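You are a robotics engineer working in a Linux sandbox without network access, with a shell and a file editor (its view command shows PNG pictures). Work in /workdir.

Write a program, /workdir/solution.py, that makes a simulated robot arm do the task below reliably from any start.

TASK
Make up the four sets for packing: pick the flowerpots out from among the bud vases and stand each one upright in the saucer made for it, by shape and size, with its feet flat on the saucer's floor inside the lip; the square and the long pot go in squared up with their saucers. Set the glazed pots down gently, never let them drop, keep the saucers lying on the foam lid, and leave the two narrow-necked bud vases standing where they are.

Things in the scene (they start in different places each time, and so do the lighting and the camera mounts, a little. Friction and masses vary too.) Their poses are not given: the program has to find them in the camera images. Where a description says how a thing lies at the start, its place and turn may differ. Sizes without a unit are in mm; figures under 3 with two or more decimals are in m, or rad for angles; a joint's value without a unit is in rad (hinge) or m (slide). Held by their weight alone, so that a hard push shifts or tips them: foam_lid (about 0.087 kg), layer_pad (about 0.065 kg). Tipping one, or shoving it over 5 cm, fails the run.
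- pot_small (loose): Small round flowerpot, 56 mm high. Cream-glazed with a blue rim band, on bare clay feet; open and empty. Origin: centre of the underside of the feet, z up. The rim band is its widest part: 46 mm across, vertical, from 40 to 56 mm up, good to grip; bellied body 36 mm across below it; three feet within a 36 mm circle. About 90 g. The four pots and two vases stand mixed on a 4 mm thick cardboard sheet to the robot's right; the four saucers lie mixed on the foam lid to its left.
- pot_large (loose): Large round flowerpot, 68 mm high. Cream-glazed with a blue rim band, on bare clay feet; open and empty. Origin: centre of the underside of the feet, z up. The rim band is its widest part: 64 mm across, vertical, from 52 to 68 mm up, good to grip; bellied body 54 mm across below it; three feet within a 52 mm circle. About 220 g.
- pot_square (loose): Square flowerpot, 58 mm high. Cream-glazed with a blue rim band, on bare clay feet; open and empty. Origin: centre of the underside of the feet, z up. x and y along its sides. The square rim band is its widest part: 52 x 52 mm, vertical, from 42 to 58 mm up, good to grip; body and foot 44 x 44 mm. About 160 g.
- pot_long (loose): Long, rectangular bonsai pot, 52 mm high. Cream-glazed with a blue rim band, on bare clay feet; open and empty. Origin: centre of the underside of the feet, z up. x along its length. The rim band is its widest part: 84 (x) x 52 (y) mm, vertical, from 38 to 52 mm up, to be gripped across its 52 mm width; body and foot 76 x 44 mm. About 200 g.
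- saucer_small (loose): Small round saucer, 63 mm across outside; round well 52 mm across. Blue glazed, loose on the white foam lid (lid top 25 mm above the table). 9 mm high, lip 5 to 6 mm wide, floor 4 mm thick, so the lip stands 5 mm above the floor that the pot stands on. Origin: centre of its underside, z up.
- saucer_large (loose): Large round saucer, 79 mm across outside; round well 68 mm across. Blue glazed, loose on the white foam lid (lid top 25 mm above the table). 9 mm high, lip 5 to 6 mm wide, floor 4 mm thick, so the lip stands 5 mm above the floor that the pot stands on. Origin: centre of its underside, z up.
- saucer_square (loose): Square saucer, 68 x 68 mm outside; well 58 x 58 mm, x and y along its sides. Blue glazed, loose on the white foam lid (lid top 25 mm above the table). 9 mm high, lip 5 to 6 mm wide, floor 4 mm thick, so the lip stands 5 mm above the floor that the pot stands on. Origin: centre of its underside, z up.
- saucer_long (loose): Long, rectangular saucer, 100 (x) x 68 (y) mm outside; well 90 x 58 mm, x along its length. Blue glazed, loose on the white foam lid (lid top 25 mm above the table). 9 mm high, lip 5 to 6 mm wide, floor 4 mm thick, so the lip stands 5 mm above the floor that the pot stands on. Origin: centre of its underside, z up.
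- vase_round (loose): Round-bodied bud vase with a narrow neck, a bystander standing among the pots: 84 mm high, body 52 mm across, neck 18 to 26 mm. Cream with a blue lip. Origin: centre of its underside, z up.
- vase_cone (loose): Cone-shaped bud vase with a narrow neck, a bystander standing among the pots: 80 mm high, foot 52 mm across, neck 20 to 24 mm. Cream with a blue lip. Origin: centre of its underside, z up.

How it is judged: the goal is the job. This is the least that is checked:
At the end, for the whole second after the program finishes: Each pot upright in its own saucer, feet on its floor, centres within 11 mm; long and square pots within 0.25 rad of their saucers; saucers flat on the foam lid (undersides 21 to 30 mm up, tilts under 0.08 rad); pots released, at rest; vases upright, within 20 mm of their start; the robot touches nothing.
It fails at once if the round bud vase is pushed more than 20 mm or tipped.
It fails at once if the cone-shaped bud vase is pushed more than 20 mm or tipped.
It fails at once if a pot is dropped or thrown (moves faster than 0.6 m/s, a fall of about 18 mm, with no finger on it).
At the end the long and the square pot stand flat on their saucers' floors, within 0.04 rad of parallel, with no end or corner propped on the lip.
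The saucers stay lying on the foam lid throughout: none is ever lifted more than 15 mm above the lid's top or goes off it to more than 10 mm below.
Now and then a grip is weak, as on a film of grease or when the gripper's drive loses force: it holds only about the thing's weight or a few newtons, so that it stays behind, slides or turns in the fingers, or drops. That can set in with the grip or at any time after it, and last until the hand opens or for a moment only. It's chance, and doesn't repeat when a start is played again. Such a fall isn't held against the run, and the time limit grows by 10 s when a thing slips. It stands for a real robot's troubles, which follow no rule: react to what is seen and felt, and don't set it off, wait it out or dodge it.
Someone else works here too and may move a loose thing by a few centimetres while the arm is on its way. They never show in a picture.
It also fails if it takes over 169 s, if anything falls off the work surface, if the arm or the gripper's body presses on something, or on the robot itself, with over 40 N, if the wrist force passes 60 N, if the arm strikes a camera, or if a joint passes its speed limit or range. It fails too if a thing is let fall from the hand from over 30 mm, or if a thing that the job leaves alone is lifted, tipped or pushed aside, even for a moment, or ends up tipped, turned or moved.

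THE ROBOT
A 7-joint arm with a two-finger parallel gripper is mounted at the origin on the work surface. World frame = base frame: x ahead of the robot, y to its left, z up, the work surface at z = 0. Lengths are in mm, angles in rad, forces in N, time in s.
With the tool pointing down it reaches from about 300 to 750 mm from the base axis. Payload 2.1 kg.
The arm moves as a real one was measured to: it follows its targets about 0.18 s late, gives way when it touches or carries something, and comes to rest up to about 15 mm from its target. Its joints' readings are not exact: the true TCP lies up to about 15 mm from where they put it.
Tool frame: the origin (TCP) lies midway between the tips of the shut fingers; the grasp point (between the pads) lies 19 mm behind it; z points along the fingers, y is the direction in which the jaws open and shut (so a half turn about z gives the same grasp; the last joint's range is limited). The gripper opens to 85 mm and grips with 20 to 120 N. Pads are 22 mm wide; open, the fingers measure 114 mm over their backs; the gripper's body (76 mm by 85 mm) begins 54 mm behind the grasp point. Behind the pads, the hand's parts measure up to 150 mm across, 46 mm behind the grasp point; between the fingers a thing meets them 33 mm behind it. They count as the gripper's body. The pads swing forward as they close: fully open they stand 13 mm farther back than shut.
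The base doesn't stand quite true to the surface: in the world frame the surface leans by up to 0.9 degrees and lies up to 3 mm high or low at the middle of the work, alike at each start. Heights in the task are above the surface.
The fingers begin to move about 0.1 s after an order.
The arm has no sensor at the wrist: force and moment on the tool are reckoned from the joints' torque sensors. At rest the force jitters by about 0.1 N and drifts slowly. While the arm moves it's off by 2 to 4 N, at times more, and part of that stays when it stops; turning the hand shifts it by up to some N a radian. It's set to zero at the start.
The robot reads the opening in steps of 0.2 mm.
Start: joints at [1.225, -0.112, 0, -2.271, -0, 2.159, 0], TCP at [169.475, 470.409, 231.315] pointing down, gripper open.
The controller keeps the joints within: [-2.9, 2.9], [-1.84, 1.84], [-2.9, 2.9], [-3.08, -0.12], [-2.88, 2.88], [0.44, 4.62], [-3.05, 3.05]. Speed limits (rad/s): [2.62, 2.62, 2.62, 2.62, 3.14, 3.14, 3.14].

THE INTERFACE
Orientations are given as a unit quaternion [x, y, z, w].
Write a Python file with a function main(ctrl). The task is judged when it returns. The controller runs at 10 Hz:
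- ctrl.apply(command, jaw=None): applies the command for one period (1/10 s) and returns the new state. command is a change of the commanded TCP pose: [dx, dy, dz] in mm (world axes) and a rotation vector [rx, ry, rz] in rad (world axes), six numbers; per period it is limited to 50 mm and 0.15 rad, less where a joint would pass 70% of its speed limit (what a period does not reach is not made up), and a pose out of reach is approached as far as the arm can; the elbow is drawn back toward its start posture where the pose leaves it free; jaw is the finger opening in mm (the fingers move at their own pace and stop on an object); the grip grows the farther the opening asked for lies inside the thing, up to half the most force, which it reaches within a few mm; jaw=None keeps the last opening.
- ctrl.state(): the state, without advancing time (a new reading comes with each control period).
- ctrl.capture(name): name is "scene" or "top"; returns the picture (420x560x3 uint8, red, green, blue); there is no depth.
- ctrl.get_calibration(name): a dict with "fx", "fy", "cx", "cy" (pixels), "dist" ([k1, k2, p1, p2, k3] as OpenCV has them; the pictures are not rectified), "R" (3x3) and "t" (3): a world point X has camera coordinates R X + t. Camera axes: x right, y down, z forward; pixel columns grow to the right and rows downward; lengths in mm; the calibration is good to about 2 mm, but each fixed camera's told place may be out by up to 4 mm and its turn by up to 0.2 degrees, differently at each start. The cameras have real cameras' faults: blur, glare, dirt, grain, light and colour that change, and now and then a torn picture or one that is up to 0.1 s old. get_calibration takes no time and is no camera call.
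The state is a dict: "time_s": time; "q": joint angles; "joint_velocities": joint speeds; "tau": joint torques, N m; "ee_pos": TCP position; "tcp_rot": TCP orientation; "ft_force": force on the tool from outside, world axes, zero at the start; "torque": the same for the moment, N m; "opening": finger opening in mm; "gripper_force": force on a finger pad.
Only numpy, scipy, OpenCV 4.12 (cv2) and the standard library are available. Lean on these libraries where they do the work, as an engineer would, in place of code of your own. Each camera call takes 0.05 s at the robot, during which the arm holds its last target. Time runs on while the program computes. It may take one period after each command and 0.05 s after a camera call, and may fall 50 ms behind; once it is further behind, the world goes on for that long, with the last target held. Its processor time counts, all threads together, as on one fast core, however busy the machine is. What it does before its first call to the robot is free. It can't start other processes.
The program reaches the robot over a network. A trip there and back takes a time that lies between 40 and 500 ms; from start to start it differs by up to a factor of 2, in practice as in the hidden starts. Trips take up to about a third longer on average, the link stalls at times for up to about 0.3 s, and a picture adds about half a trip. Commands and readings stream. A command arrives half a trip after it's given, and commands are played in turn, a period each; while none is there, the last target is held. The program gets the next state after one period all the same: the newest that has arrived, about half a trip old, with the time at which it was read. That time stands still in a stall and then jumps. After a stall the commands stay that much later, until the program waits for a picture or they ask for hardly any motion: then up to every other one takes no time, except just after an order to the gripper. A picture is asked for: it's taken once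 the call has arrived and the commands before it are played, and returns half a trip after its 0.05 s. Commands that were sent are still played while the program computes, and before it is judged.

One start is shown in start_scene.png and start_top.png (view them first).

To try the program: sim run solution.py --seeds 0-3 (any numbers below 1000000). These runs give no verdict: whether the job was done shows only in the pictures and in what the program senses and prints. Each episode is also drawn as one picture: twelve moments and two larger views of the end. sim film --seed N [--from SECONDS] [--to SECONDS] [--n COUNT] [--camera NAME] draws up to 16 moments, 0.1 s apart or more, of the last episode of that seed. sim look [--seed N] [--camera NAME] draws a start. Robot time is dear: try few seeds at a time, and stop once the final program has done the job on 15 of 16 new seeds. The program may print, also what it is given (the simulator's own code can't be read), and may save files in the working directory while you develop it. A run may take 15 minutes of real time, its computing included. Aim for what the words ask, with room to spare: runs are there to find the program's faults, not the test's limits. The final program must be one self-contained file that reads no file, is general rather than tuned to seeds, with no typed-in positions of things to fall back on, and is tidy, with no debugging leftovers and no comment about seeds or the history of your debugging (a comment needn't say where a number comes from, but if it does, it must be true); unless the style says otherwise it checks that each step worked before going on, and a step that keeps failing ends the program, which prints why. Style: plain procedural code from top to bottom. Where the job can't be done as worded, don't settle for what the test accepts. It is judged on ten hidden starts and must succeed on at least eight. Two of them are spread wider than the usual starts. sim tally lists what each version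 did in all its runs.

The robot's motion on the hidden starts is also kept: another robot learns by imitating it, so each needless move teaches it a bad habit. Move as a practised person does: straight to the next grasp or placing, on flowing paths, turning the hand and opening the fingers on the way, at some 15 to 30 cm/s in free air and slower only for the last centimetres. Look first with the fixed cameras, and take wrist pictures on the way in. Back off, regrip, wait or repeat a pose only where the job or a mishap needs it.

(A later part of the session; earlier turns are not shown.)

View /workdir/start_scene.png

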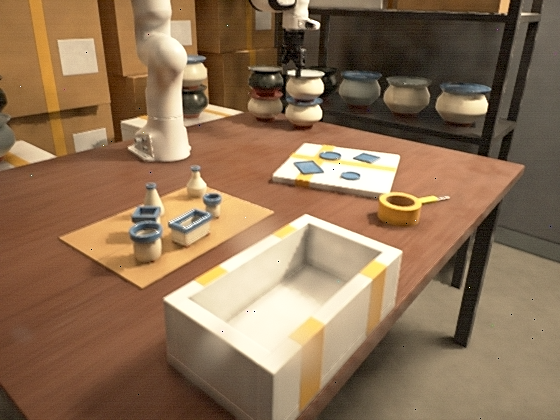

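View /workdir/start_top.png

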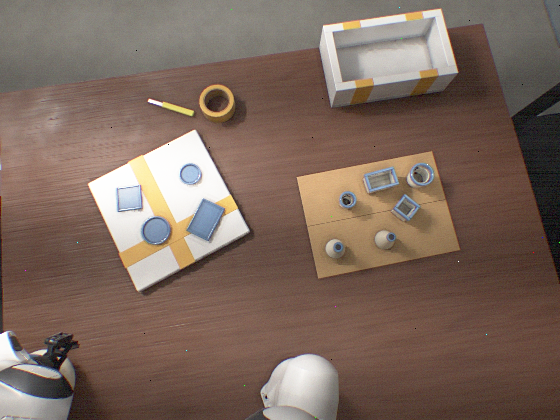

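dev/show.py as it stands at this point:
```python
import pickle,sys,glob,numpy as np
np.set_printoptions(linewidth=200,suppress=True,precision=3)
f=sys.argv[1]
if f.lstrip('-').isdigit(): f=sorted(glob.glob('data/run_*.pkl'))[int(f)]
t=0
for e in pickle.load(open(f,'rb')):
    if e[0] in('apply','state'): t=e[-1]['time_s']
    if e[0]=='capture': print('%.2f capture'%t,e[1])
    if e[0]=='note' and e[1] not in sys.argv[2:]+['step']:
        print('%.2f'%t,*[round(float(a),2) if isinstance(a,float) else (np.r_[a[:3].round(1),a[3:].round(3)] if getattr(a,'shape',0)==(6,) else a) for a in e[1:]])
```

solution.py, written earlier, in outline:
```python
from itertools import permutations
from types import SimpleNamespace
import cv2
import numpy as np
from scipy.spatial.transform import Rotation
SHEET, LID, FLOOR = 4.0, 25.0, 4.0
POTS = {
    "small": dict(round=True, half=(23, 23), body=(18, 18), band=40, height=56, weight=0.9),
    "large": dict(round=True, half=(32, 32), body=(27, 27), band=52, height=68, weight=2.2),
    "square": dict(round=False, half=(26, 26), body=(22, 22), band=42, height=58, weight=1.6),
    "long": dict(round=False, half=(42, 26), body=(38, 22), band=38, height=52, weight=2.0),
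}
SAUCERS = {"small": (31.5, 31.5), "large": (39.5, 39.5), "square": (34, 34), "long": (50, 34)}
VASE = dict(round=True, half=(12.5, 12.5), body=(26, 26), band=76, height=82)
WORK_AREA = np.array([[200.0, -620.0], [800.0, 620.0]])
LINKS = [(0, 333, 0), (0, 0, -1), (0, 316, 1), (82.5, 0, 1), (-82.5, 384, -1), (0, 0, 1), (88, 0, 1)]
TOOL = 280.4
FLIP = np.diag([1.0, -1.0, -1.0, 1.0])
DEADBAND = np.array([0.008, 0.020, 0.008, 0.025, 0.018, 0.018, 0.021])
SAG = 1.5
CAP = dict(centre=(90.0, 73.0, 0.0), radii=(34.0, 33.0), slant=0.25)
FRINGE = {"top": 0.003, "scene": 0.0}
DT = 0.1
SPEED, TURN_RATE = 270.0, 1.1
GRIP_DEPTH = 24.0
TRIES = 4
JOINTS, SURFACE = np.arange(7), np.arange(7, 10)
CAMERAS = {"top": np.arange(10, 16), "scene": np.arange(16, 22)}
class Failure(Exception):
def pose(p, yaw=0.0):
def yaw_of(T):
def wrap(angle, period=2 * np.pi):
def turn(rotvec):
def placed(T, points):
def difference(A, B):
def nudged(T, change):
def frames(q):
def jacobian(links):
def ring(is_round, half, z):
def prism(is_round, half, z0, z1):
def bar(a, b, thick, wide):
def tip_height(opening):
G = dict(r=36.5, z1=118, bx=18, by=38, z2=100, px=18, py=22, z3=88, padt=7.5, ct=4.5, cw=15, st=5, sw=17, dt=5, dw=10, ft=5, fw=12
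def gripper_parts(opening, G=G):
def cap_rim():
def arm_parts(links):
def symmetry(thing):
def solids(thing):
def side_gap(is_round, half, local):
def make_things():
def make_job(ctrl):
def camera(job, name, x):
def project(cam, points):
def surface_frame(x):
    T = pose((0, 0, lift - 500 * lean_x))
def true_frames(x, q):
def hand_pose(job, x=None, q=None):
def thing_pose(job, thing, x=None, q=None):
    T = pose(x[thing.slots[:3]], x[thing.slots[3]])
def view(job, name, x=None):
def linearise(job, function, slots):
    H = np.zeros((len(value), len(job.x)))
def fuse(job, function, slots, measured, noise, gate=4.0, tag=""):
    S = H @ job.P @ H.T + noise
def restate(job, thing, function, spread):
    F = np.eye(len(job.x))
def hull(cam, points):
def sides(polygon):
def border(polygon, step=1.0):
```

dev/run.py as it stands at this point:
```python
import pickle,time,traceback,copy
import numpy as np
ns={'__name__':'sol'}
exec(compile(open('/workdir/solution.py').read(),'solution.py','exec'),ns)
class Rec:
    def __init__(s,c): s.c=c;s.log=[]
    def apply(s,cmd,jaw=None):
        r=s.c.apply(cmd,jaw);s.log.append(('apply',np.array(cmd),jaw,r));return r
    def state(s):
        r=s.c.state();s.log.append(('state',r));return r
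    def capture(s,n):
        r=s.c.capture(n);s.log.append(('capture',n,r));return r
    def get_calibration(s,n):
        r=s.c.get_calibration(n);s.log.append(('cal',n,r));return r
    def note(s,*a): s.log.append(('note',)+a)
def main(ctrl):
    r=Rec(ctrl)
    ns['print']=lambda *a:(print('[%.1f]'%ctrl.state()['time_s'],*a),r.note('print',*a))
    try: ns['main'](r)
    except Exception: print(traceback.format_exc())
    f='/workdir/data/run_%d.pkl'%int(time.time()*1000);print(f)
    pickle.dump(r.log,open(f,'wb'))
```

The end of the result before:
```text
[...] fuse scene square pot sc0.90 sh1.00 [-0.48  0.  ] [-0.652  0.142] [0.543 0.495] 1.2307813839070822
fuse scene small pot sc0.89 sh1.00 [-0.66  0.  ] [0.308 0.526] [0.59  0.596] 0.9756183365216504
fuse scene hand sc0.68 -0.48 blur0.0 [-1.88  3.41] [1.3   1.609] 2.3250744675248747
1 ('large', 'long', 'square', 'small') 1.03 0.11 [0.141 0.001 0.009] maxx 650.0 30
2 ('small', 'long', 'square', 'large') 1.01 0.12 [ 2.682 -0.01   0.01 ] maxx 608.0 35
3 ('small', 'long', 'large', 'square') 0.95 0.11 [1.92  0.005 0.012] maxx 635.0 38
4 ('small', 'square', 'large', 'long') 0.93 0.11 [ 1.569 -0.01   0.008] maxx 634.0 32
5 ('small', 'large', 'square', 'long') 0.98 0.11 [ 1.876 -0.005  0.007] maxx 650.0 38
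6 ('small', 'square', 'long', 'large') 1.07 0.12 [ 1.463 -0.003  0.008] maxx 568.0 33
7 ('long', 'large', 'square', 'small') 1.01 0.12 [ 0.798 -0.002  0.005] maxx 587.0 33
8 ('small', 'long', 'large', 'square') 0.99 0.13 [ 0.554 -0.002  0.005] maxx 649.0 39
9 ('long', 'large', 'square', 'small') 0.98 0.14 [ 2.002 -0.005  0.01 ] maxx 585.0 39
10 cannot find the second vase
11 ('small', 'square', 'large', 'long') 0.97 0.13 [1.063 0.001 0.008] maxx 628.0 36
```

```bash
cd /workdir; sim run dev/run.py --seeds 7; python3 dev/show.py -1 search | cut -c1-190 | head -330
```

```text
seed 7: stopped at 35.02 s: the program stopped with an error, or used up its computing time (35.02 s, 0.97 s of it while the program computed)
  peaks (forces smoothed over 0.04 s; joint_speed as a share of its limit): {'wrist_N': 11.61, 'joint_speed': 0.31}
  printed:
    Traceback (most recent call last):
      File "/workdir/dev/run.py", line 22, in main
        pickle.dump(r.log,open(f,'wb'))
        ~~~~~~~~~~~^^^^^^^^^^^^^^^^^^^^
    _pickle.PicklingError: Can't pickle <class 'sol.Failure'>: import of module 'sol' failed
    [18.8] the fingers met something beside the large pot
    [23.6] the large pot is not where it was
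    [28.1] the large pot is not where it was
    [32.6] the large pot is not where it was
    [35.0] stopped: cannot move the large pot
    /workdir/data/run_1799223847644.pkl
seed 7 drawn, picture: /workdir/pics/film_14_7.png
1 run
Traceback (most recent call last):
  File "/workdir/dev/show.py", line 6, in <module>
    for e in pickle.load(open(f,'rb')):
             ~~~~~~~~~~~^^^^^^^^^^^^^^
EOFError: Ran out of input
```

View /workdir/pics/film_14_7.png

```bash
cd /workdir; rm data/run_*.pkl; sed -i "s/r.note('print',\*a)/r.note('print',*map(str,a))/" dev/run.py;  sim run dev/run.py --seeds 7; python3 dev/show.py -1 | cut -c1-190 | tail -n +38 | head -300
```

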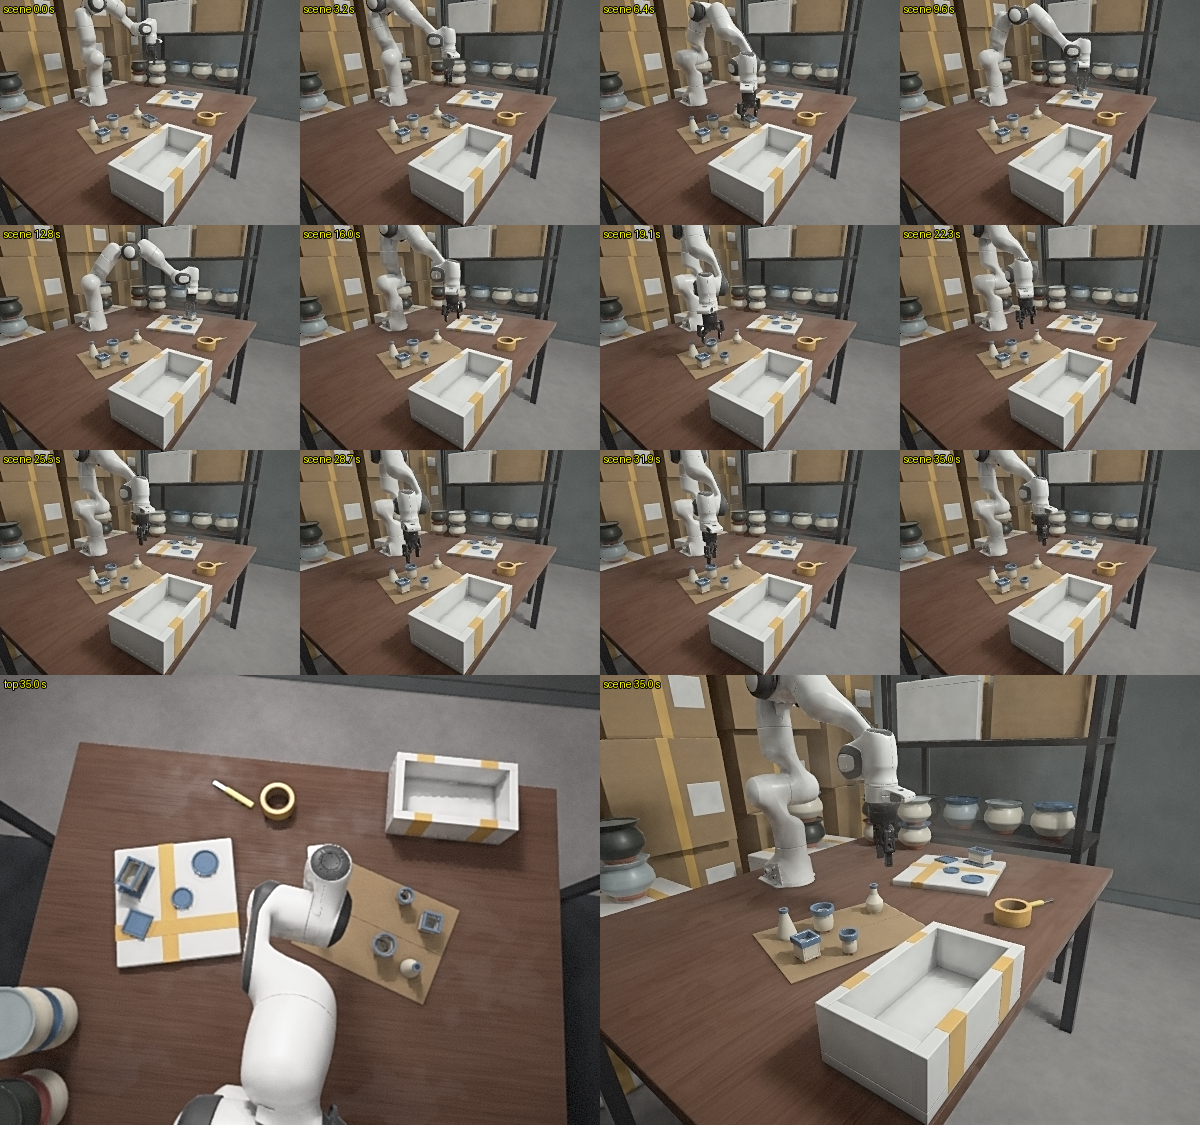

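```text
seed 7: ran (64.04 s, 0.93 s of it while the program computed)
  peaks (forces smoothed over 0.04 s; joint_speed as a share of its limit): {'wrist_N': 22.37, 'joint_speed': 0.31}
  printed:
    [18.7] the fingers met something beside the large pot
    [21.2] the large pot has moved
    [52.1] the square pot has moved
    [62.6] long [ 5.9 -0.5] -0.014
    [62.6] large [1.1 1.2] 0
    [62.6] square [ 0.7 -8.8] 0.101
    [62.6] small [-9.2 -8.7] 0
    [62.6] [ 3.4000e-03  4.8000e-03 -3.2000e-03 -1.1200e-02 -2.9000e-03  6.5000e-03
      4.1000e-03  1.1944e+00 -2.4000e-03  1.6000e-03  1.2553e+00  2.5038e+00
      3.7893e+00  8.0000e-04  2.0000e-04 -7.0000e-04 -6.6000e-01 -2.3320e-01
      9.7100e-02  4.0000e-03 -7.0000e-04  1.5000e-03]
    /workdir/data/run_1799224029990.pkl
seed 7 drawn, picture: /workdir/pics/film_15_7.png
1 run
5.21 fuse scene hand sc0.70 -0.64 blur3.5 [-1.933  2.643] [2.726 2.374] 1.16
5.21 fuse top hand sc0.96 0.03 blur0.2 [-2.097  1.943] [2.435 1.428] 1.52
5.21 fuse top large pot sc0.94 sh1.00 [-0.33  0.76] [0.153 0.023] [0.563 0.56 ] 0.28
5.21 fuse top square pot sc0.89 sh1.00 [-0.38  0.6 ] [ 0.011 -0.002] [0.562 0.561] 0.02
5.21 fuse yaw [-0.001] [0.02] 0.07
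5.21 fuse top small pot sc0.91 sh1.00 [-0.3   0.83] [-0.115 -0.15 ] [0.568 0.564] 0.34
5.21 fuse top long saucer sc0.97 sh1.00 [-0.43  0.  ] [-0.092 -0.098] [0.571 0.567] 0.24
5.21 fuse yaw [-0.] [0.013] 0.02
5.21 fuse top large saucer sc0.97 sh1.00 [-0.74  0.  ] [0.106 0.021] [0.575 0.572] 0.19
5.21 fuse top square saucer sc0.96 sh1.00 [-0.13  0.  ] [0.078 0.059] [0.576 0.57 ] 0.17
5.21 fuse yaw [0.001] [0.017] 0.08
5.21 fuse top small saucer sc0.97 sh1.00 [-0.6  0. ] [-0.087 -0.139] [0.578 0.571] 0.29
5.21 fuse top second vase sc0.65 sh1.00 [-0.2   0.87] [ 0.007 -0.015] [0.595 0.593] 0.03
5.21 still long pot 0.94 0.91 [0.328 0.037] 0.94 [0.328 0.037]
5.21 fuse scene long pot sc0.94 sh0.91 [-0.34  0.  ] [0.328 0.037] [0.692 0.648] 0.48
5.33 desc [  4.9    -2.    -36.     -0.002  -0.006  -0.002] 35.15 1.44 0.0
5.42 desc [  5.     -1.7   -36.     -0.003  -0.006  -0.001] 32.54 1.52 0.0
5.53 desc [  5.     -1.7   -35.9    -0.003  -0.006  -0.001] 30.85 1.32 0.0
5.62 desc [  4.8    -2.    -35.8    -0.004  -0.006  -0.001] 29.75 1.36 0.0
5.72 desc [  3.8    -1.9   -35.6    -0.006  -0.004  -0.001] 29.03 1.35 0.0
5.82 desc [  1.1    -1.5   -34.9    -0.006   0.003  -0.   ] 24.82 1.48 0.0
5.90 desc [ -1.3    -1.4   -33.5    -0.007   0.009  -0.   ] 17.1 1.43 0.0
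6.02 desc [ -2.8    -1.5   -32.2    -0.008   0.013  -0.   ] 10.32 1.82 0.0
6.12 desc [ -4.2    -1.8   -30.4    -0.009   0.016  -0.001] 5.9 1.95 0.0
6.21 desc [ -4.5    -2.1   -27.     -0.009   0.016  -0.004] 3.04 1.78 0.0
6.33 desc [ -3.8    -2.4   -22.     -0.009   0.013  -0.005] 1.17 1.92 0.0
6.42 desc [ -1.1    -2.6   -12.     -0.009   0.004  -0.007] 0.0 1.8 0.0
6.52 desc [ 1.8   -2.4   -3.7   -0.008 -0.006 -0.005] 0.0 1.8 0.0
6.62 close [ 5.4   -0.9    6.8   -0.003 -0.017  0.007] 77.92 0.0
6.72 close [ 5.4    0.9    7.4    0.004 -0.017  0.01 ] 77.92 0.0
6.81 close [ 3.8    2.9    6.7    0.012 -0.013  0.008] 72.37 0.0
6.92 close [-1.1    4.6    3.2    0.019 -0.    -0.   ] 55.5 0.0
7.02 close [-4.1    3.8   -0.3    0.017  0.008 -0.003] 51.06 68.35
7.12 close [-5.5    2.3   -2.2    0.012  0.013 -0.003] 51.06 68.36
10.41 capture scene
10.64 capture top
10.88 fuse scene hand sc0.61 -0.18 blur2.6 [-0.438 -5.755] [1.469 1.581] 3.69
10.88 fuse top hand sc0.97 -0.29 blur0.1 [2.399 1.007] [1.554 1.264] 1.73
10.88 fuse top large pot sc0.88 sh1.00 [-0.17  0.92] [0.02 0.09] [0.786 0.785] 0.12
10.88 fuse top square pot sc0.80 sh1.00 [-0.01  1.16] [-0.462  0.196] [0.79  0.786] 0.63
10.88 fuse yaw [0.005] [0.019] 0.28
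10.88 fuse top small pot sc0.85 sh1.00 [-0.13  1.22] [-0.268 -0.001] [0.79  0.787] 0.34
10.88 fuse top large saucer sc0.83 sh1.00 [-1.07  0.  ] [0.259 0.205] [0.794 0.797] 0.42
10.88 fuse top small saucer sc0.95 sh1.00 [-0.94  0.  ] [-0.036  0.297] [0.798 0.794] 0.38
10.88 fuse top first vase sc0.70 sh1.00 [0.44 0.9 ] [ 0.147 -0.462] [0.611 0.599] 0.81
10.88 search second vase 0.68 [ 352.661 -321.135] 0.0
10.88 fuse scene long pot sc0.86 sh0.47 [0.15 0.  ] [ 0.487 -0.139] [0.699 0.608] 0.78
10.88 still long saucer 0.92 0.78 [-0.11   0.374] 0.92 [-0.11   0.374]
10.88 fuse scene long saucer sc0.92 sh0.78 [0.67 0.  ] [-0.11   0.374] [0.87  0.653] 0.6
11.00 desc [  2.7     6.9   -25.1     0.005  -0.008  -0.001] 27.45 -2.87 68.48
11.12 desc [  3.1     6.5   -25.1     0.005  -0.007  -0.002] 21.45 -2.75 68.49
11.22 desc [  3.2     6.4   -25.2     0.005  -0.007  -0.002] 17.44 -2.55 68.49
11.33 desc [  3.2     6.1   -25.      0.005  -0.007  -0.002] 14.84 -1.97 68.48
11.37 desc [  3.5     4.4   -23.7     0.004  -0.007  -0.003] 13.14 -2.02 68.49
11.37 desc [  3.3     3.5   -23.      0.003  -0.005  -0.003] 12.04 -2.02 68.49
11.63 desc [  3.3     3.5   -23.      0.003  -0.005  -0.003] 11.33 -1.97 68.48
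11.74 desc [  0.2    -1.1   -13.6    -0.004   0.006  -0.004] 7.11 -2.13 68.48
11.83 desc [ -0.6    -1.3   -11.7    -0.004   0.008  -0.003] 1.62 -2.08 68.48
11.93 desc [ -1.3    -1.4   -11.5    -0.005   0.009  -0.003] -1.94 -2.21 68.48
12.03 desc [ -2.3    -1.4   -11.6    -0.005   0.011  -0.003] -4.94 -2.26 68.48
12.13 desc [ -3.4    -1.3   -11.3    -0.006   0.013  -0.002] -7.94 -1.77 68.48
12.23 desc [ -4.1    -0.7   -10.     -0.004   0.014  -0.001] -10.94 -1.96 68.48
12.32 desc [-3.9    0.6   -6.9   -0.001  0.011  0.   ] -12.0 -1.74 68.49
12.43 desc [-4.1    1.4   -2.7    0.     0.01   0.001] -12.0 1.47 68.99
12.54 desc [-4.7    1.    -1.1   -0.002  0.011  0.002] -12.0 6.24 69.52
12.54 touch long pot True 0.74 [-4.7    0.8   -0.9   -0.002  0.011  0.003]
12.54 fuse contact [-0.735] [1.403] 0.52
13.32 plan large pot namespace(cost=np.float64(0.019458662627458902), pick=np.float64(-0.2617993877991506), place=np.float64(-0.26179938779915024), room=np.float64(27.815003139695563))
17.23 capture scene
17.68 capture top
17.93 fuse scene hand sc0.75 -0.29 blur5.5 [0.354 1.126] [2.35  2.347] 0.5
17.93 fuse top hand sc0.99 0.32 blur0.1 [0.498 0.288] [0.836 0.811] 0.68
17.93 fuse top long pot sc0.89 sh1.00 [-0.28  0.53] [ 0.069 -0.56 ] [1.083 0.657] 0.91
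17.93 fuse yaw [-0.01] [0.016] 0.67
17.93 fuse top large saucer sc0.97 sh1.00 [-0.72  0.  ] [ 0.056 -0.01 ] [1.03  1.029] 0.06
17.93 fuse top square saucer sc0.96 sh1.00 [-0.09  0.  ] [0.051 0.041] [0.793 0.79 ] 0.08
17.93 fuse yaw [0.001] [0.015] 0.05
17.93 fuse top small saucer sc0.97 sh1.00 [-0.59  0.  ] [-0.072 -0.13 ] [1.031 1.029] 0.14
17.93 fuse top first vase sc0.90 sh1.00 [0.2  0.69] [-0.031  0.138] [0.804 0.804] 0.18
17.93 still large pot 0.96 1.0 [ 0.078 -0.034] 0.96 [ 0.078 -0.034]
17.93 fuse scene large pot sc0.96 sh1.00 [-0.4  0. ] [ 0.078 -0.034] [0.662 0.655] 0.13
18.03 desc [ -3.9     9.    -51.2     0.013   0.017   0.028] 44.64 -0.25 0.0
18.12 desc [ -3.9     9.    -51.2     0.013   0.017   0.028] 39.64 -0.18 0.0
18.21 desc [ -3.9     9.    -51.2     0.013   0.017   0.028] 36.4 0.94 0.0
18.33 desc [ -3.8     8.3   -50.6     0.012   0.015   0.026] 34.29 1.36 0.0
18.43 desc [ -0.5     1.7   -43.1     0.005  -0.003   0.014] 28.68 0.93 0.0
18.53 desc [  3.3    -4.9   -34.7    -0.002  -0.021   0.003] 19.57 0.29 0.0
18.61 desc [  6.4   -10.6   -26.2    -0.008  -0.037  -0.006] 11.92 0.42 0.0
18.73 desc [  7.7   -12.4   -21.9    -0.01   -0.042  -0.009] 6.95 16.27 8.3
18.73 print the fingers met something beside the large pot
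20.73 capture scene
20.98 capture top
21.24 fuse scene hand sc0.61 -1.09 blur0.4 [-0.501  0.666] [0.562 0.766] 1.21
21.24 fuse top hand sc0.98 0.42 blur0.2 [0.51  0.333] [0.662 0.653] 0.94
21.24 fuse top long pot sc0.90 sh1.00 [-0.29  0.54] [-0.056 -0.094] [0.566 0.561] 0.2
21.24 fuse yaw [-0.004] [0.013] 0.3
21.24 fuse top large pot sc0.67 sh1.00 [-0.16  0.75] [0.429 4.125] [1.025 1.024] 4.05
21.24 search large pot 0.98 [ 403.539 -236.529] 0.0
21.24 print the large pot has moved
21.24 fuse top large pot sc0.95 sh1.00 [-0.19  0.78] [-0.088  0.23 ] [5.811 5.807] 0.04
21.24 fuse top square pot sc0.88 sh1.00 [-0.37  0.59] [ 0.049 -0.019] [1.025 1.025] 0.05
21.24 fuse yaw [-0.001] [0.016] 0.05
21.24 fuse top small pot sc0.89 sh1.00 [-0.3  0.8] [-0.067 -0.131] [1.028 1.027] 0.14
21.24 fuse top large saucer sc0.97 sh1.00 [-0.73  0.  ] [ 0.047 -0.015] [1.273 1.272] 0.04
21.24 fuse top square saucer sc0.96 sh1.00 [-0.11  0.  ] [0.05  0.029] [1.03  1.028] 0.06
21.24 fuse yaw [-0.] [0.014] 0.02
21.24 fuse top small saucer sc0.97 sh1.00 [-0.61  0.  ] [-0.062 -0.125] [1.274 1.273] 0.11
21.24 fuse top second vase sc0.65 sh1.00 [-0.19  0.86] [-0.004 -0.013] [0.805 0.803] 0.02
21.24 plan large pot namespace(cost=np.float64(0.054760607922949164), pick=np.float64(0.0), place=np.float64(1.1102230246251565e-16), room=np.float64(27.88042771287925))
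22.99 capture scene
23.32 capture top
23.54 fuse scene hand sc0.79 -0.74 blur5.9 [ 0.534 -0.166] [2.447 2.437] 0.23
23.54 fuse top hand sc0.99 0.37 blur0.3 [ 0.362 -0.216] [0.633 0.619] 0.68
23.54 fuse top long pot sc0.91 sh1.00 [-0.33  0.59] [-0.022 -0.038] [0.787 0.785] 0.06
23.54 fuse yaw [-0.004] [0.012] 0.32
23.54 fuse top large saucer sc0.98 sh1.00 [-0.89  0.  ] [0.054 0.093] [1.519 1.518] 0.07
23.54 fuse top square saucer sc0.96 sh1.00 [-0.19  0.  ] [-0.009  0.046] [1.274 1.272] 0.04
23.54 fuse yaw [0.003] [0.013] 0.23
23.54 fuse top small saucer sc0.98 sh1.00 [-0.74  0.  ] [-0.047 -0.026] [1.52  1.518] 0.04
23.54 fuse top first vase sc0.94 sh1.00 [0.28 0.67] [0.054 0.021] [1.039 1.04 ] 0.06
23.54 still large pot 0.96 1.0 [ 0.13  -0.006] 0.96 [ 0.13  -0.006]
23.54 fuse scene large pot sc0.96 sh1.00 [-0.4  0. ] [ 0.13  -0.006] [0.482 0.451] 0.27
23.64 desc [ -2.5     9.1   -46.      0.014   0.006   0.023] 44.99 -1.22 0.0
23.74 desc [ -2.5     9.1   -46.      0.014   0.006   0.023] 39.87 -1.39 0.0
23.84 desc [ -2.6     9.    -46.      0.014   0.006   0.023] 36.54 -1.21 0.0
23.93 desc [ -3.1     7.2   -45.8     0.013   0.005   0.018] 34.38 -0.29 0.0
24.05 desc [ -3.      2.9   -44.3     0.009   0.001   0.01 ] 32.98 -0.27 0.0
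24.15 desc [  0.4    -4.9   -37.9     0.     -0.012  -0.   ] 32.06 -0.21 0.0
24.23 desc [  4.2   -10.5   -30.6    -0.008  -0.025  -0.007] 31.47 0.1 0.0
24.35 desc [  6.4   -12.6   -25.8    -0.013  -0.031  -0.009] 31.08 0.13 0.0
24.43 desc [  8.9   -11.5   -20.6    -0.015  -0.035  -0.006] 30.83 -1.05 0.0
24.55 desc [  9.1    -7.7   -20.2    -0.013  -0.029  -0.   ] 30.67 -1.01 0.0
24.64 desc [  5.5     0.    -22.9    -0.003  -0.011   0.008] 30.56 -0.17 0.0
24.75 desc [ -0.2     6.    -27.2     0.007   0.006   0.012] 30.5 -0.03 0.0
24.84 desc [ -7.5    11.1   -33.6     0.017   0.025   0.014] 30.45 0.25 0.0
24.93 desc [-11.8    12.3   -38.1     0.022   0.035   0.012] 30.42 1.08 0.0
25.04 desc [-14.2     9.7   -40.      0.022   0.038   0.005] 30.4 1.0 0.0
25.15 desc [-12.9     2.8   -38.2     0.013   0.026  -0.006] 30.39 1.54 0.0
25.24 desc [ -8.1    -4.6   -34.1     0.002   0.009  -0.015] 30.38 1.57 0.0
25.32 desc [ -3.1    -9.4   -30.4    -0.006  -0.004  -0.018] 30.38 1.52 0.0
25.43 desc [  2.1   -11.7   -27.2    -0.012  -0.015  -0.017] 30.37 1.71 0.0
25.54 desc [  8.4   -11.    -23.8    -0.018  -0.024  -0.009] 30.37 2.03 0.0
25.64 desc [ 11.9    -7.5   -22.5    -0.019  -0.027   0.002] 30.37 0.61 0.0
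25.73 desc [ 11.     -3.3   -23.4    -0.014  -0.019   0.009] 30.37 0.61 0.0
25.84 desc [  6.4     1.3   -26.2    -0.005  -0.004   0.012] 26.87 0.18 0.0
25.94 desc [ -1.      6.2   -30.8     0.006   0.014   0.013] 19.87 -0.25 0.0
26.04 desc [ -7.7     8.5   -34.8     0.013   0.027   0.01 ] 12.11 0.48 0.0
26.15 desc [-12.2     7.2   -36.7     0.016   0.034   0.003] 7.07 1.44 0.0
26.24 desc [-13.2     3.1   -34.7     0.013   0.03   -0.005] 3.8 1.09 0.0
26.33 desc [ -9.8    -1.8   -27.3     0.006   0.016  -0.011] 1.67 0.79 0.0
26.45 desc [ -3.7    -6.8   -15.5    -0.003  -0.001  -0.014] 0.28 0.47 0.0
26.54 close [ 8.6   -8.3    6.9   -0.015 -0.028 -0.005] 85.03 0.0
26.65 close [12.9   -5.7   12.3   -0.018 -0.034  0.004] 85.03 0.0
26.75 close [13.1   -2.2   12.8   -0.015 -0.029  0.01 ] 78.37 0.0
26.84 close [ 8.5    2.2   10.3   -0.005 -0.013  0.013] 65.71 0.0
26.94 close [0.4   6.7   4.8   0.006 0.006 0.013] 61.27 69.57
27.03 close [-7.     8.4   -0.5    0.014  0.022  0.008] 61.27 69.64
30.44 capture scene
30.69 capture top
30.93 fuse scene hand sc0.49 -0.27 blur2.1 [-0.178 -3.42 ] [1.003 1.065] 3.22
30.93 fuse top hand sc0.94 0.03 blur0.2 [0.845 0.12 ] [0.622 0.613] 1.37
30.93 fuse top square pot sc0.89 sh1.00 [-0.35  0.57] [ 0.051 -0.005] [1.269 1.269] 0.04
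30.93 fuse yaw [-0.002] [0.016] 0.12
30.93 fuse top small pot sc0.88 sh1.00 [-0.29  0.8 ] [-0.068 -0.12 ] [1.272 1.271] 0.11
30.93 fuse top first vase sc0.90 sh1.00 [0.19 0.68] [-0.03   0.117] [1.28 1.28] 0.09
30.93 fuse top second vase sc0.66 sh1.00 [-0.17  0.86] [-0.021 -0.011] [1.039 1.038] 0.02
30.93 still large saucer 0.92 0.75 [-0.662 -0.496] 0.92 [-0.662 -0.496]
30.93 fuse scene large saucer sc0.92 sh0.75 [-0.58  0.  ] [-0.662 -0.496] [0.737 0.678] 1.12
31.06 desc [  0.9     4.7   -25.1     0.01   -0.002  -0.002] 26.45 -1.93 69.69
31.13 desc [  1.      4.6   -25.1     0.011  -0.002  -0.003] 20.69 -1.87 69.7
31.26 desc [  0.9     4.7   -25.1     0.011  -0.002  -0.003] 16.95 -2.01 69.7
31.33 desc [  0.3     3.9   -25.8     0.01   -0.     -0.003] 14.52 -0.91 69.69
31.46 desc [ -0.1     2.2   -26.      0.006   0.002  -0.003] 12.94 -1.07 69.69
31.55 desc [  0.3    -1.6   -22.3    -0.003   0.001   0.001] 11.91 -1.02 69.7
31.65 desc [  1.6    -3.2   -16.4    -0.006  -0.003   0.004] 11.24 -0.75 69.69
31.76 desc [ 3.2   -3.1   -8.8   -0.005 -0.01   0.007] 10.81 -1.39 69.69
31.86 desc [ 4.    -0.8   -1.7    0.001 -0.015  0.008] 10.52 4.69 70.52
31.93 desc [ 3.3    1.8    1.8    0.006 -0.015  0.011] 10.34 -1.98 69.64
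32.05 desc [ 1.2    2.5    0.7    0.006 -0.009  0.011] 10.22 -1.81 69.66
32.16 desc [-2.     3.7   -2.3    0.006  0.001  0.007] 10.14 -1.79 69.67
32.26 desc [-3.9    3.7   -6.6    0.006  0.008  0.001] 10.09 -1.52 69.68
32.33 desc [-4.4    1.9   -9.9    0.005  0.013 -0.003] 10.06 -1.69 69.68
32.46 desc [ -3.9     0.    -11.1     0.003   0.013  -0.004] 10.04 -1.72 69.68
32.56 desc [ -1.4    -3.1   -11.2    -0.002   0.008  -0.002] 10.03 -1.7 69.67
32.62 desc [  0.4    -4.5   -10.8    -0.004   0.002   0.001] 10.02 -1.22 69.68
32.74 desc [  1.3    -4.6   -10.5    -0.004  -0.001   0.004] 10.01 -1.06 69.68
32.84 desc [ 2.9   -2.9   -9.3   -0.003 -0.008  0.008] 10.01 -1.4 69.68
32.96 desc [ 3.2    0.6   -7.8    0.001 -0.011  0.009] 10.0 -1.9 69.69
33.06 desc [ 2.     5.6   -6.7    0.007 -0.011  0.007] 10.0 -2.4 69.69
33.15 desc [ 0.4    8.6   -6.5    0.01  -0.009  0.004] 10.0 -2.4 69.69
33.25 desc [-2.     8.7   -7.1    0.008 -0.001 -0.001] 6.5 -2.04 69.69
33.34 desc [-5.     5.4   -9.     0.003  0.012 -0.006] 1.23 -1.74 69.69
33.45 desc [ -7.1    -0.    -12.4    -0.003   0.024  -0.011] -2.2 -0.73 69.68
33.55 desc [ -7.1    -7.2   -15.5    -0.013   0.03   -0.013] -5.2 -0.88 69.69
33.65 desc [ -4.4   -11.5   -13.8    -0.018   0.024  -0.012] -8.2 -0.31 69.69
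33.74 desc [ -0.7   -12.5    -6.8    -0.019   0.012  -0.008] -11.2 50.21 76.05
33.74 touch large pot True -2.84 [ 3.1   -9.5    3.1   -0.014 -0.003 -0.003]
33.74 fuse contact [2.836] [1.482] 1.91
34.34 plan square pot namespace(cost=np.float64(0.09908992594882567), pick=np.float64(-0.17543568215978067), place=np.float64(-0.22104336822397475), room=np.float64(33.76434169284817))
38.15 capture scene
38.41 capture top
38.67 fuse scene hand sc0.74 -0.35 blur3.1 [ 1.64  -0.134] [1.468 1.406] 1.12
38.67 fuse top hand sc0.91 0.11 blur0.2 [-0.478 -0.39 ] [0.657 0.64 ] 0.97
38.67 fuse top long pot sc0.91 sh1.00 [-0.26  0.53] [-0.055 -0.107] [1.026 1.025] 0.12
38.67 fuse yaw [-0.002] [0.012] 0.2
38.67 fuse top large pot sc0.85 sh1.00 [0.25 0.46] [ 2.111 -0.815] [0.62  0.656] 3.4
38.67 fuse top square saucer sc0.96 sh1.00 [-0.1  0. ] [0.028 0.046] [1.519 1.518] 0.04
38.67 fuse yaw [0.001] [0.013] 0.1
38.67 fuse top small saucer sc0.97 sh1.00 [-0.58  0.  ] [-0.043 -0.114] [1.767 1.765] 0.07
38.67 fuse top first vase sc0.91 sh1.00 [0.19 0.68] [-0.028  0.099] [1.524 1.524] 0.07
38.67 still square pot 0.95 1.0 [-0.273  0.329] 0.95 [-0.273  0.329]
38.67 fuse scene square pot sc0.95 sh1.00 [-0.48  0.  ] [-0.273  0.329] [0.68  0.652] 0.64
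38.76 desc [ -0.7    -1.5   -43.4     0.006  -0.004   0.009] 42.92 0.35 0.0
38.88 desc [ -0.5    -1.2   -43.4     0.006  -0.004   0.009] 35.92 0.22 0.0
38.96 desc [ -0.5    -1.2   -43.4     0.006  -0.003   0.009] 25.42 0.18 0.0
39.07 desc [ -0.7    -1.6   -43.3     0.005  -0.003   0.009] 15.72 0.96 0.0
39.15 desc [ -0.6    -2.4   -41.5     0.001  -0.004   0.009] 9.42 2.37 0.0
39.26 desc [ -0.1    -2.7   -36.6    -0.001  -0.005   0.009] 5.32 1.97 0.0
39.37 desc [  1.5    -3.1   -24.5    -0.005  -0.011   0.008] 2.66 0.7 0.0
39.48 desc [ 4.6   -4.3   -8.6   -0.009 -0.019  0.007] 0.93 0.07 0.0
39.56 close [ 8.1   -5.6   12.2   -0.014 -0.027  0.005] 77.92 0.0
39.66 close [ 6.9   -4.7   15.2   -0.012 -0.021  0.005] 77.92 0.0
39.76 close [ 2.2   -1.7   12.7   -0.003 -0.006  0.004] 71.26 0.0
39.85 close [-4.7    2.9    5.9    0.01   0.015  0.003] 58.16 0.18
39.98 close [-11.6     7.6    -4.7     0.021   0.034   0.002] 51.5 63.13
40.08 close [-13.6     9.1    -9.5     0.025   0.041   0.   ] 51.5 63.16
44.47 capture scene
44.86 capture top
45.09 fuse scene hand sc0.39 1.12 blur4.2 [-4.192  1.64 ] [1.771 1.767] 2.54
45.09 fuse top hand sc0.94 0.11 blur0.2 [0.556 0.125] [0.678 0.667] 0.85
45.09 fuse top large pot sc0.88 sh1.00 [0.29 0.42] [ 0.811 -0.123] [0.613 0.621] 1.33
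45.09 fuse top small pot sc0.89 sh1.00 [-0.28  0.79] [-0.06  -0.139] [1.518 1.517] 0.1
45.09 fuse top small saucer sc0.97 sh1.00 [-0.55  0.  ] [-0.061 -0.083] [2.015 2.013] 0.05
45.09 fuse top first vase sc0.92 sh1.00 [0.2  0.68] [-0.038  0.088] [1.77  1.771] 0.05
45.09 fuse top second vase sc0.66 sh1.00 [-0.18  0.86] [-0.007  0.011] [1.28  1.279] 0.01
45.09 still square saucer 0.86 0.9 [ 0.334 -0.14 ] 0.86 [ 0.334 -0.14 ]
45.09 fuse scene square saucer sc0.86 sh0.90 [-0.07  0.  ] [ 0.334 -0.14 ] [0.769 0.641] 0.49
45.24 desc [ -1.7     3.9   -25.9     0.008   0.002  -0.003] 26.29 -1.97 63.15
45.31 desc [ -1.4     3.6   -25.9     0.008   0.002  -0.004] 20.59 -1.86 63.15
45.43 desc [ -1.5     3.7   -25.9     0.009   0.002  -0.003] 16.88 -1.73 63.15
45.52 desc [ -1.4     3.6   -25.8     0.009   0.002  -0.004] 14.47 -1.1 63.15
45.64 desc [ -0.2     2.8   -24.8     0.009   0.001  -0.003] 12.91 -0.8 63.16
45.73 desc [  2.4     1.5   -19.1     0.009  -0.005  -0.002] 11.89 -1.73 63.14
45.83 desc [  4.4     1.4   -11.8     0.012  -0.011  -0.002] 11.23 -0.84 63.14
45.93 desc [ 6.     2.5   -4.3    0.016 -0.015 -0.002] 10.8 -1.1 63.14
46.03 desc [ 6.3    4.8    2.4    0.02  -0.017 -0.001] 10.52 0.57 63.2
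46.12 desc [ 4.4    6.1    4.5    0.021 -0.013  0.002] 10.34 -2.53 63.15
46.23 desc [ 0.9    5.     3.1    0.014 -0.005  0.005] 10.22 -3.12 63.15
46.33 desc [-4.1    2.    -2.    -0.002  0.008  0.012] 10.14 -3.3 63.15
46.43 desc [-7.7   -2.1   -9.2   -0.016  0.019  0.016] 10.09 -1.8 63.15
46.53 desc [-10.4    -6.8   -17.9    -0.029   0.028   0.017] 10.06 -2.1 63.14
46.62 desc [-11.1    -9.8   -23.     -0.037   0.032   0.016] 10.04 -2.28 63.14
46.74 desc [-10.1   -10.9   -24.5    -0.037   0.032   0.013] 10.03 -0.44 63.12
46.82 desc [ -5.2    -8.7   -21.8    -0.024   0.021   0.006] 10.02 -0.75 63.12
46.93 desc [  0.2    -4.7   -16.1    -0.007   0.008  -0.001] 10.01 -1.51 63.11
47.03 desc [ 7.9    1.9   -3.7    0.015 -0.01  -0.01 ] 10.01 26.16 65.82
47.03 touch square pot True -5.07 [11.2    6.6    5.4    0.029 -0.021 -0.013]
47.03 fuse contact [5.07] [1.486] 3.41
47.64 plan small pot namespace(cost=np.float64(0.03886159351170057), pick=np.float64(-0.26179938779914935), place=np.float64(-0.2617993877991509), room=np.float64(60.0))
51.62 capture scene
51.89 capture top
52.12 fuse scene hand sc0.80 -0.20 blur1.8 [ 1.751 -0.127] [0.904 0.943] 1.94
52.12 fuse top hand sc0.94 0.07 blur0.2 [-0.19  -0.029] [0.591 0.58 ] 0.33
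52.12 fuse top long pot sc0.91 sh1.00 [-0.23  0.52] [-0.207 -0.076] [1.27  1.269] 0.17
52.12 fuse yaw [-0.004] [0.011] 0.33
52.12 fuse top large pot sc0.89 sh1.00 [0.3  0.43] [ 0.676 -0.072] [0.806 0.81 ] 0.84
52.12 fuse top square pot sc0.65 sh1.00 [0.23 0.79] [ 0.344 -3.448] [0.615 0.689] 5.01
52.12 search square pot 0.85 [392.725 441.568] 1.37
52.12 print the square pot has moved
52.12 fuse top square pot sc0.77 sh1.00 [0.22 0.77] [1.178 0.484] [5.818 5.718] 0.23
52.12 fuse yaw [0.011] [0.201] 0.05
52.12 fuse top small saucer sc0.98 sh1.00 [-0.58  0.  ] [-0.041 -0.116] [2.263 2.262] 0.05
52.12 fuse top first vase sc0.92 sh1.00 [0.21 0.68] [-0.036  0.096] [2.018 2.018] 0.05
52.12 still small pot 0.96 1.0 [-0.255  0.167] 0.96 [-0.255  0.167]
52.12 fuse scene small pot sc0.96 sh1.00 [-0.69  0.  ] [-0.255  0.167] [0.662 0.658] 0.46
52.29 desc [ -1.     -4.3   -40.9    -0.002  -0.002   0.012] 41.15 0.71 0.0
52.38 desc [ -1.1    -4.3   -40.9    -0.003  -0.002   0.013] 36.08 0.63 0.0
52.49 desc [ -1.1    -4.4   -40.9    -0.003  -0.002   0.013] 32.78 0.65 0.0
52.59 desc [ -0.9    -4.2   -40.8    -0.004  -0.002   0.012] 30.64 1.09 0.0
52.68 desc [ -0.2    -3.1   -39.6    -0.005  -0.002   0.012] 25.0 0.68 0.0
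52.79 desc [  0.5    -2.    -35.9    -0.006  -0.002   0.013] 15.86 0.16 0.0
52.88 desc [  1.4    -1.3   -29.3    -0.008  -0.003   0.013] 9.51 0.14 0.0
52.98 desc [  1.9    -1.6   -23.2    -0.01   -0.005   0.013] 5.38 0.17 0.0
53.08 desc [  2.4    -2.4   -16.2    -0.013  -0.007   0.012] 2.7 0.41 0.0
53.19 desc [ 3.2   -3.3   -7.1   -0.015 -0.01   0.011] 0.95 0.57 0.0
53.27 close [ 3.8   -4.2    8.    -0.01  -0.014  0.   ] 71.93 0.0
53.39 close [ 2.8   -3.1   11.1   -0.    -0.013 -0.012] 71.93 0.0
53.46 close [ 1.5   -1.7   10.7    0.007 -0.01  -0.017] 68.6 0.0
53.58 close [-2.7    2.9    6.7    0.021  0.006 -0.022] 50.39 0.07
53.67 close [-4.8    5.8    1.8    0.025  0.016 -0.019] 43.96 61.06
53.77 close [-5.8    8.5   -2.7    0.025  0.023 -0.015] 43.96 61.09
57.38 capture scene
57.72 capture top
57.93 fuse scene hand sc0.45 -0.57 blur2.9 [-0.479 -4.973] [1.269 1.266] 3.95
57.93 fuse top hand sc0.94 0.13 blur0.1 [0.246 0.044] [0.581 0.578] 0.43
57.93 fuse top first vase sc0.91 sh1.00 [0.21 0.68] [-0.035  0.099] [2.265 2.266] 0.05
57.93 fuse top second vase sc0.66 sh1.00 [-0.17  0.86] [-0.007  0.009] [1.524 1.524] 0.01
57.93 still small saucer 0.89 1.0 [-0.303  0.378] 0.94 [24.963 -9.907]
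57.93 fuse scene small saucer sc0.89 sh1.00 [-1.06  0.  ] [-0.303  0.378] [0.688 0.635] 0.74
58.03 desc [ -4.2    -2.5   -30.3    -0.006   0.012  -0.004] 26.6 -1.05 61.07
```

```bash
cd /workdir; which gcc cc g++ clang tcc; python3 -c "import numba" ; cat > dev/ident.py <<'E'
import sys,pickle,glob,time;sys.path.insert(0,'.')
from solution import frames,jacobian,nudged,difference,pose
import numpy as np
from scipy.optimize import least_squares
np.set_printoptions(linewidth=200,suppress=True,precision=3)
Q0=np.array([1.225,-.11235,0,-2.27,0,2.159,0])
MASS=[2.93,2.94,2.24,2.62,2.33,1.82,.63,1.0]
COM=np.array([(0,-18,-39),(3,-74,9),(41,-5,-29),(-46,63,-9),(-2,29,-97),(60,-41,-10),(5,9,80),(0,0,150)])/1000
INE=[.02,.03,.02,.03,.03,.006,.001,.002]
def JM(q):
    F=frames(q);J=jacobian(F);J[:3]/=1000
    ax=np.array([T[:3,2] for T in F[:7]]);o=np.array([T[:3,3] for T in F[:7]])/1000
    M=np.zeros((7,7))
    for i in range(8):
        k=min(i,6);c=F[k][:3,:3]@COM[i]+o[k]
        Jv=np.cross(ax,c-o).T;Jw=ax.T.copy();Jv[:,k+1:]=0;Jw[:,k+1:]=0
        M+=MASS[i]*Jv.T@Jv+INE[i]*Jw.T@Jw
    return J,M
def ik(q,T,g):
    J=jacobian(frames(q));J[:3]/=1000
    q=q+g*(np.eye(7)-np.linalg.pinv(J)@J)@(Q0-q)
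    for _ in range(3):
        F=frames(q);J=jacobian(F);q=q+np.linalg.pinv(J)@difference(T,F[-1])
    return q
def load(f):
    L=pickle.load(open(f,'rb'))
    if isinstance(L,dict):
        from scipy.spatial.transform import Rotation as R
        out=[]
        for p,qt,j,s in L['log']:
            T=pose(p);T[:3,:3]=R.from_quat(qt).as_matrix()@np.diag([1,-1,-1]);out.append((T,s))
        return out
    T=frames(Q0)[-1];out=[]
    for e in L:
        if e[0]=='apply': T=nudged(T,e[1]);out.append((T,e[3]))
    return out
if __name__=='__main__':
  for f in glob.glob('data/p1*')+sorted(glob.glob('data/run_*'))[:1]:
    D=load(f)
    for g in(0,.02,.05,.1,.2,.4,1):
        q=Q0.copy();E=[]
        qs=[]
        for T,s in D: q=ik(q,T,g);qs.append(q)
        for i in range(3,len(D)):
            s=D[i][1];J=jacobian(frames(s['q']));n=np.linalg.svd(J)[2][-1];n*=np.sign(n[0])
            E.append(n@(qs[i-3]-s['q']))
        print(f,g,np.std(E).round(4),np.percentile(E,[5,25,50,75,95]))
E
python3 dev/ident.py
```

```text
data/p1_1799222951653.pkl 0 0.3805 [0.018 0.223 0.302 0.899 1.141]
data/p1_1799222951653.pkl 0.02 0.3785 [0.019 0.265 0.369 0.96  1.141]
data/p1_1799222951653.pkl 0.05 0.3587 [0.019 0.28  0.393 0.929 1.1  ]
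data/p1_1799222951653.pkl 0.1 0.3483 [0.019 0.283 0.409 0.903 1.087]
data/p1_1799222951653.pkl 0.2 0.3435 [0.02  0.292 0.42  0.893 1.09 ]
data/p1_1799222951653.pkl 0.4 0.3414 [0.021 0.3   0.428 0.889 1.094]
data/p1_1799222951653.pkl 1 0.3401 [0.023 0.303 0.435 0.886 1.095]
data/run_1799224029990.pkl 0 0.383 [0.304 0.872 1.127 1.371 1.639]
data/run_1799224029990.pkl 0.02 0.2417 [0.296 0.567 0.67  0.86  1.104]
data/run_1799224029990.pkl 0.05 0.2242 [0.288 0.574 0.674 0.833 1.041]
data/run_1799224029990.pkl 0.1 0.2302 [0.28  0.559 0.664 0.862 1.017]
data/run_1799224029990.pkl 0.2 0.2408 [0.269 0.55  0.666 0.885 1.052]
data/run_1799224029990.pkl 0.4 0.2478 [0.249 0.544 0.668 0.904 1.069]
data/run_1799224029990.pkl 1 0.252 [0.231 0.539 0.666 0.914 1.081]
which: no gcc in (/usr/local/sbin:/usr/local/bin:/usr/sbin:/usr/bin:/sbin:/bin)
which: no cc in (/usr/local/sbin:/usr/local/bin:/usr/sbin:/usr/bin:/sbin:/bin)
which: no g++ in (/usr/local/sbin:/usr/local/bin:/usr/sbin:/usr/bin:/sbin:/bin)
which: no clang in (/usr/local/sbin:/usr/local/bin:/usr/sbin:/usr/bin:/sbin:/bin)
which: no tcc in (/usr/local/sbin:/usr/local/bin:/usr/sbin:/usr/bin:/sbin:/bin)
Traceback (most recent call last):
  File "<string>", line 1, in <module>
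    import numba
ModuleNotFoundError: No module named 'numba'
```

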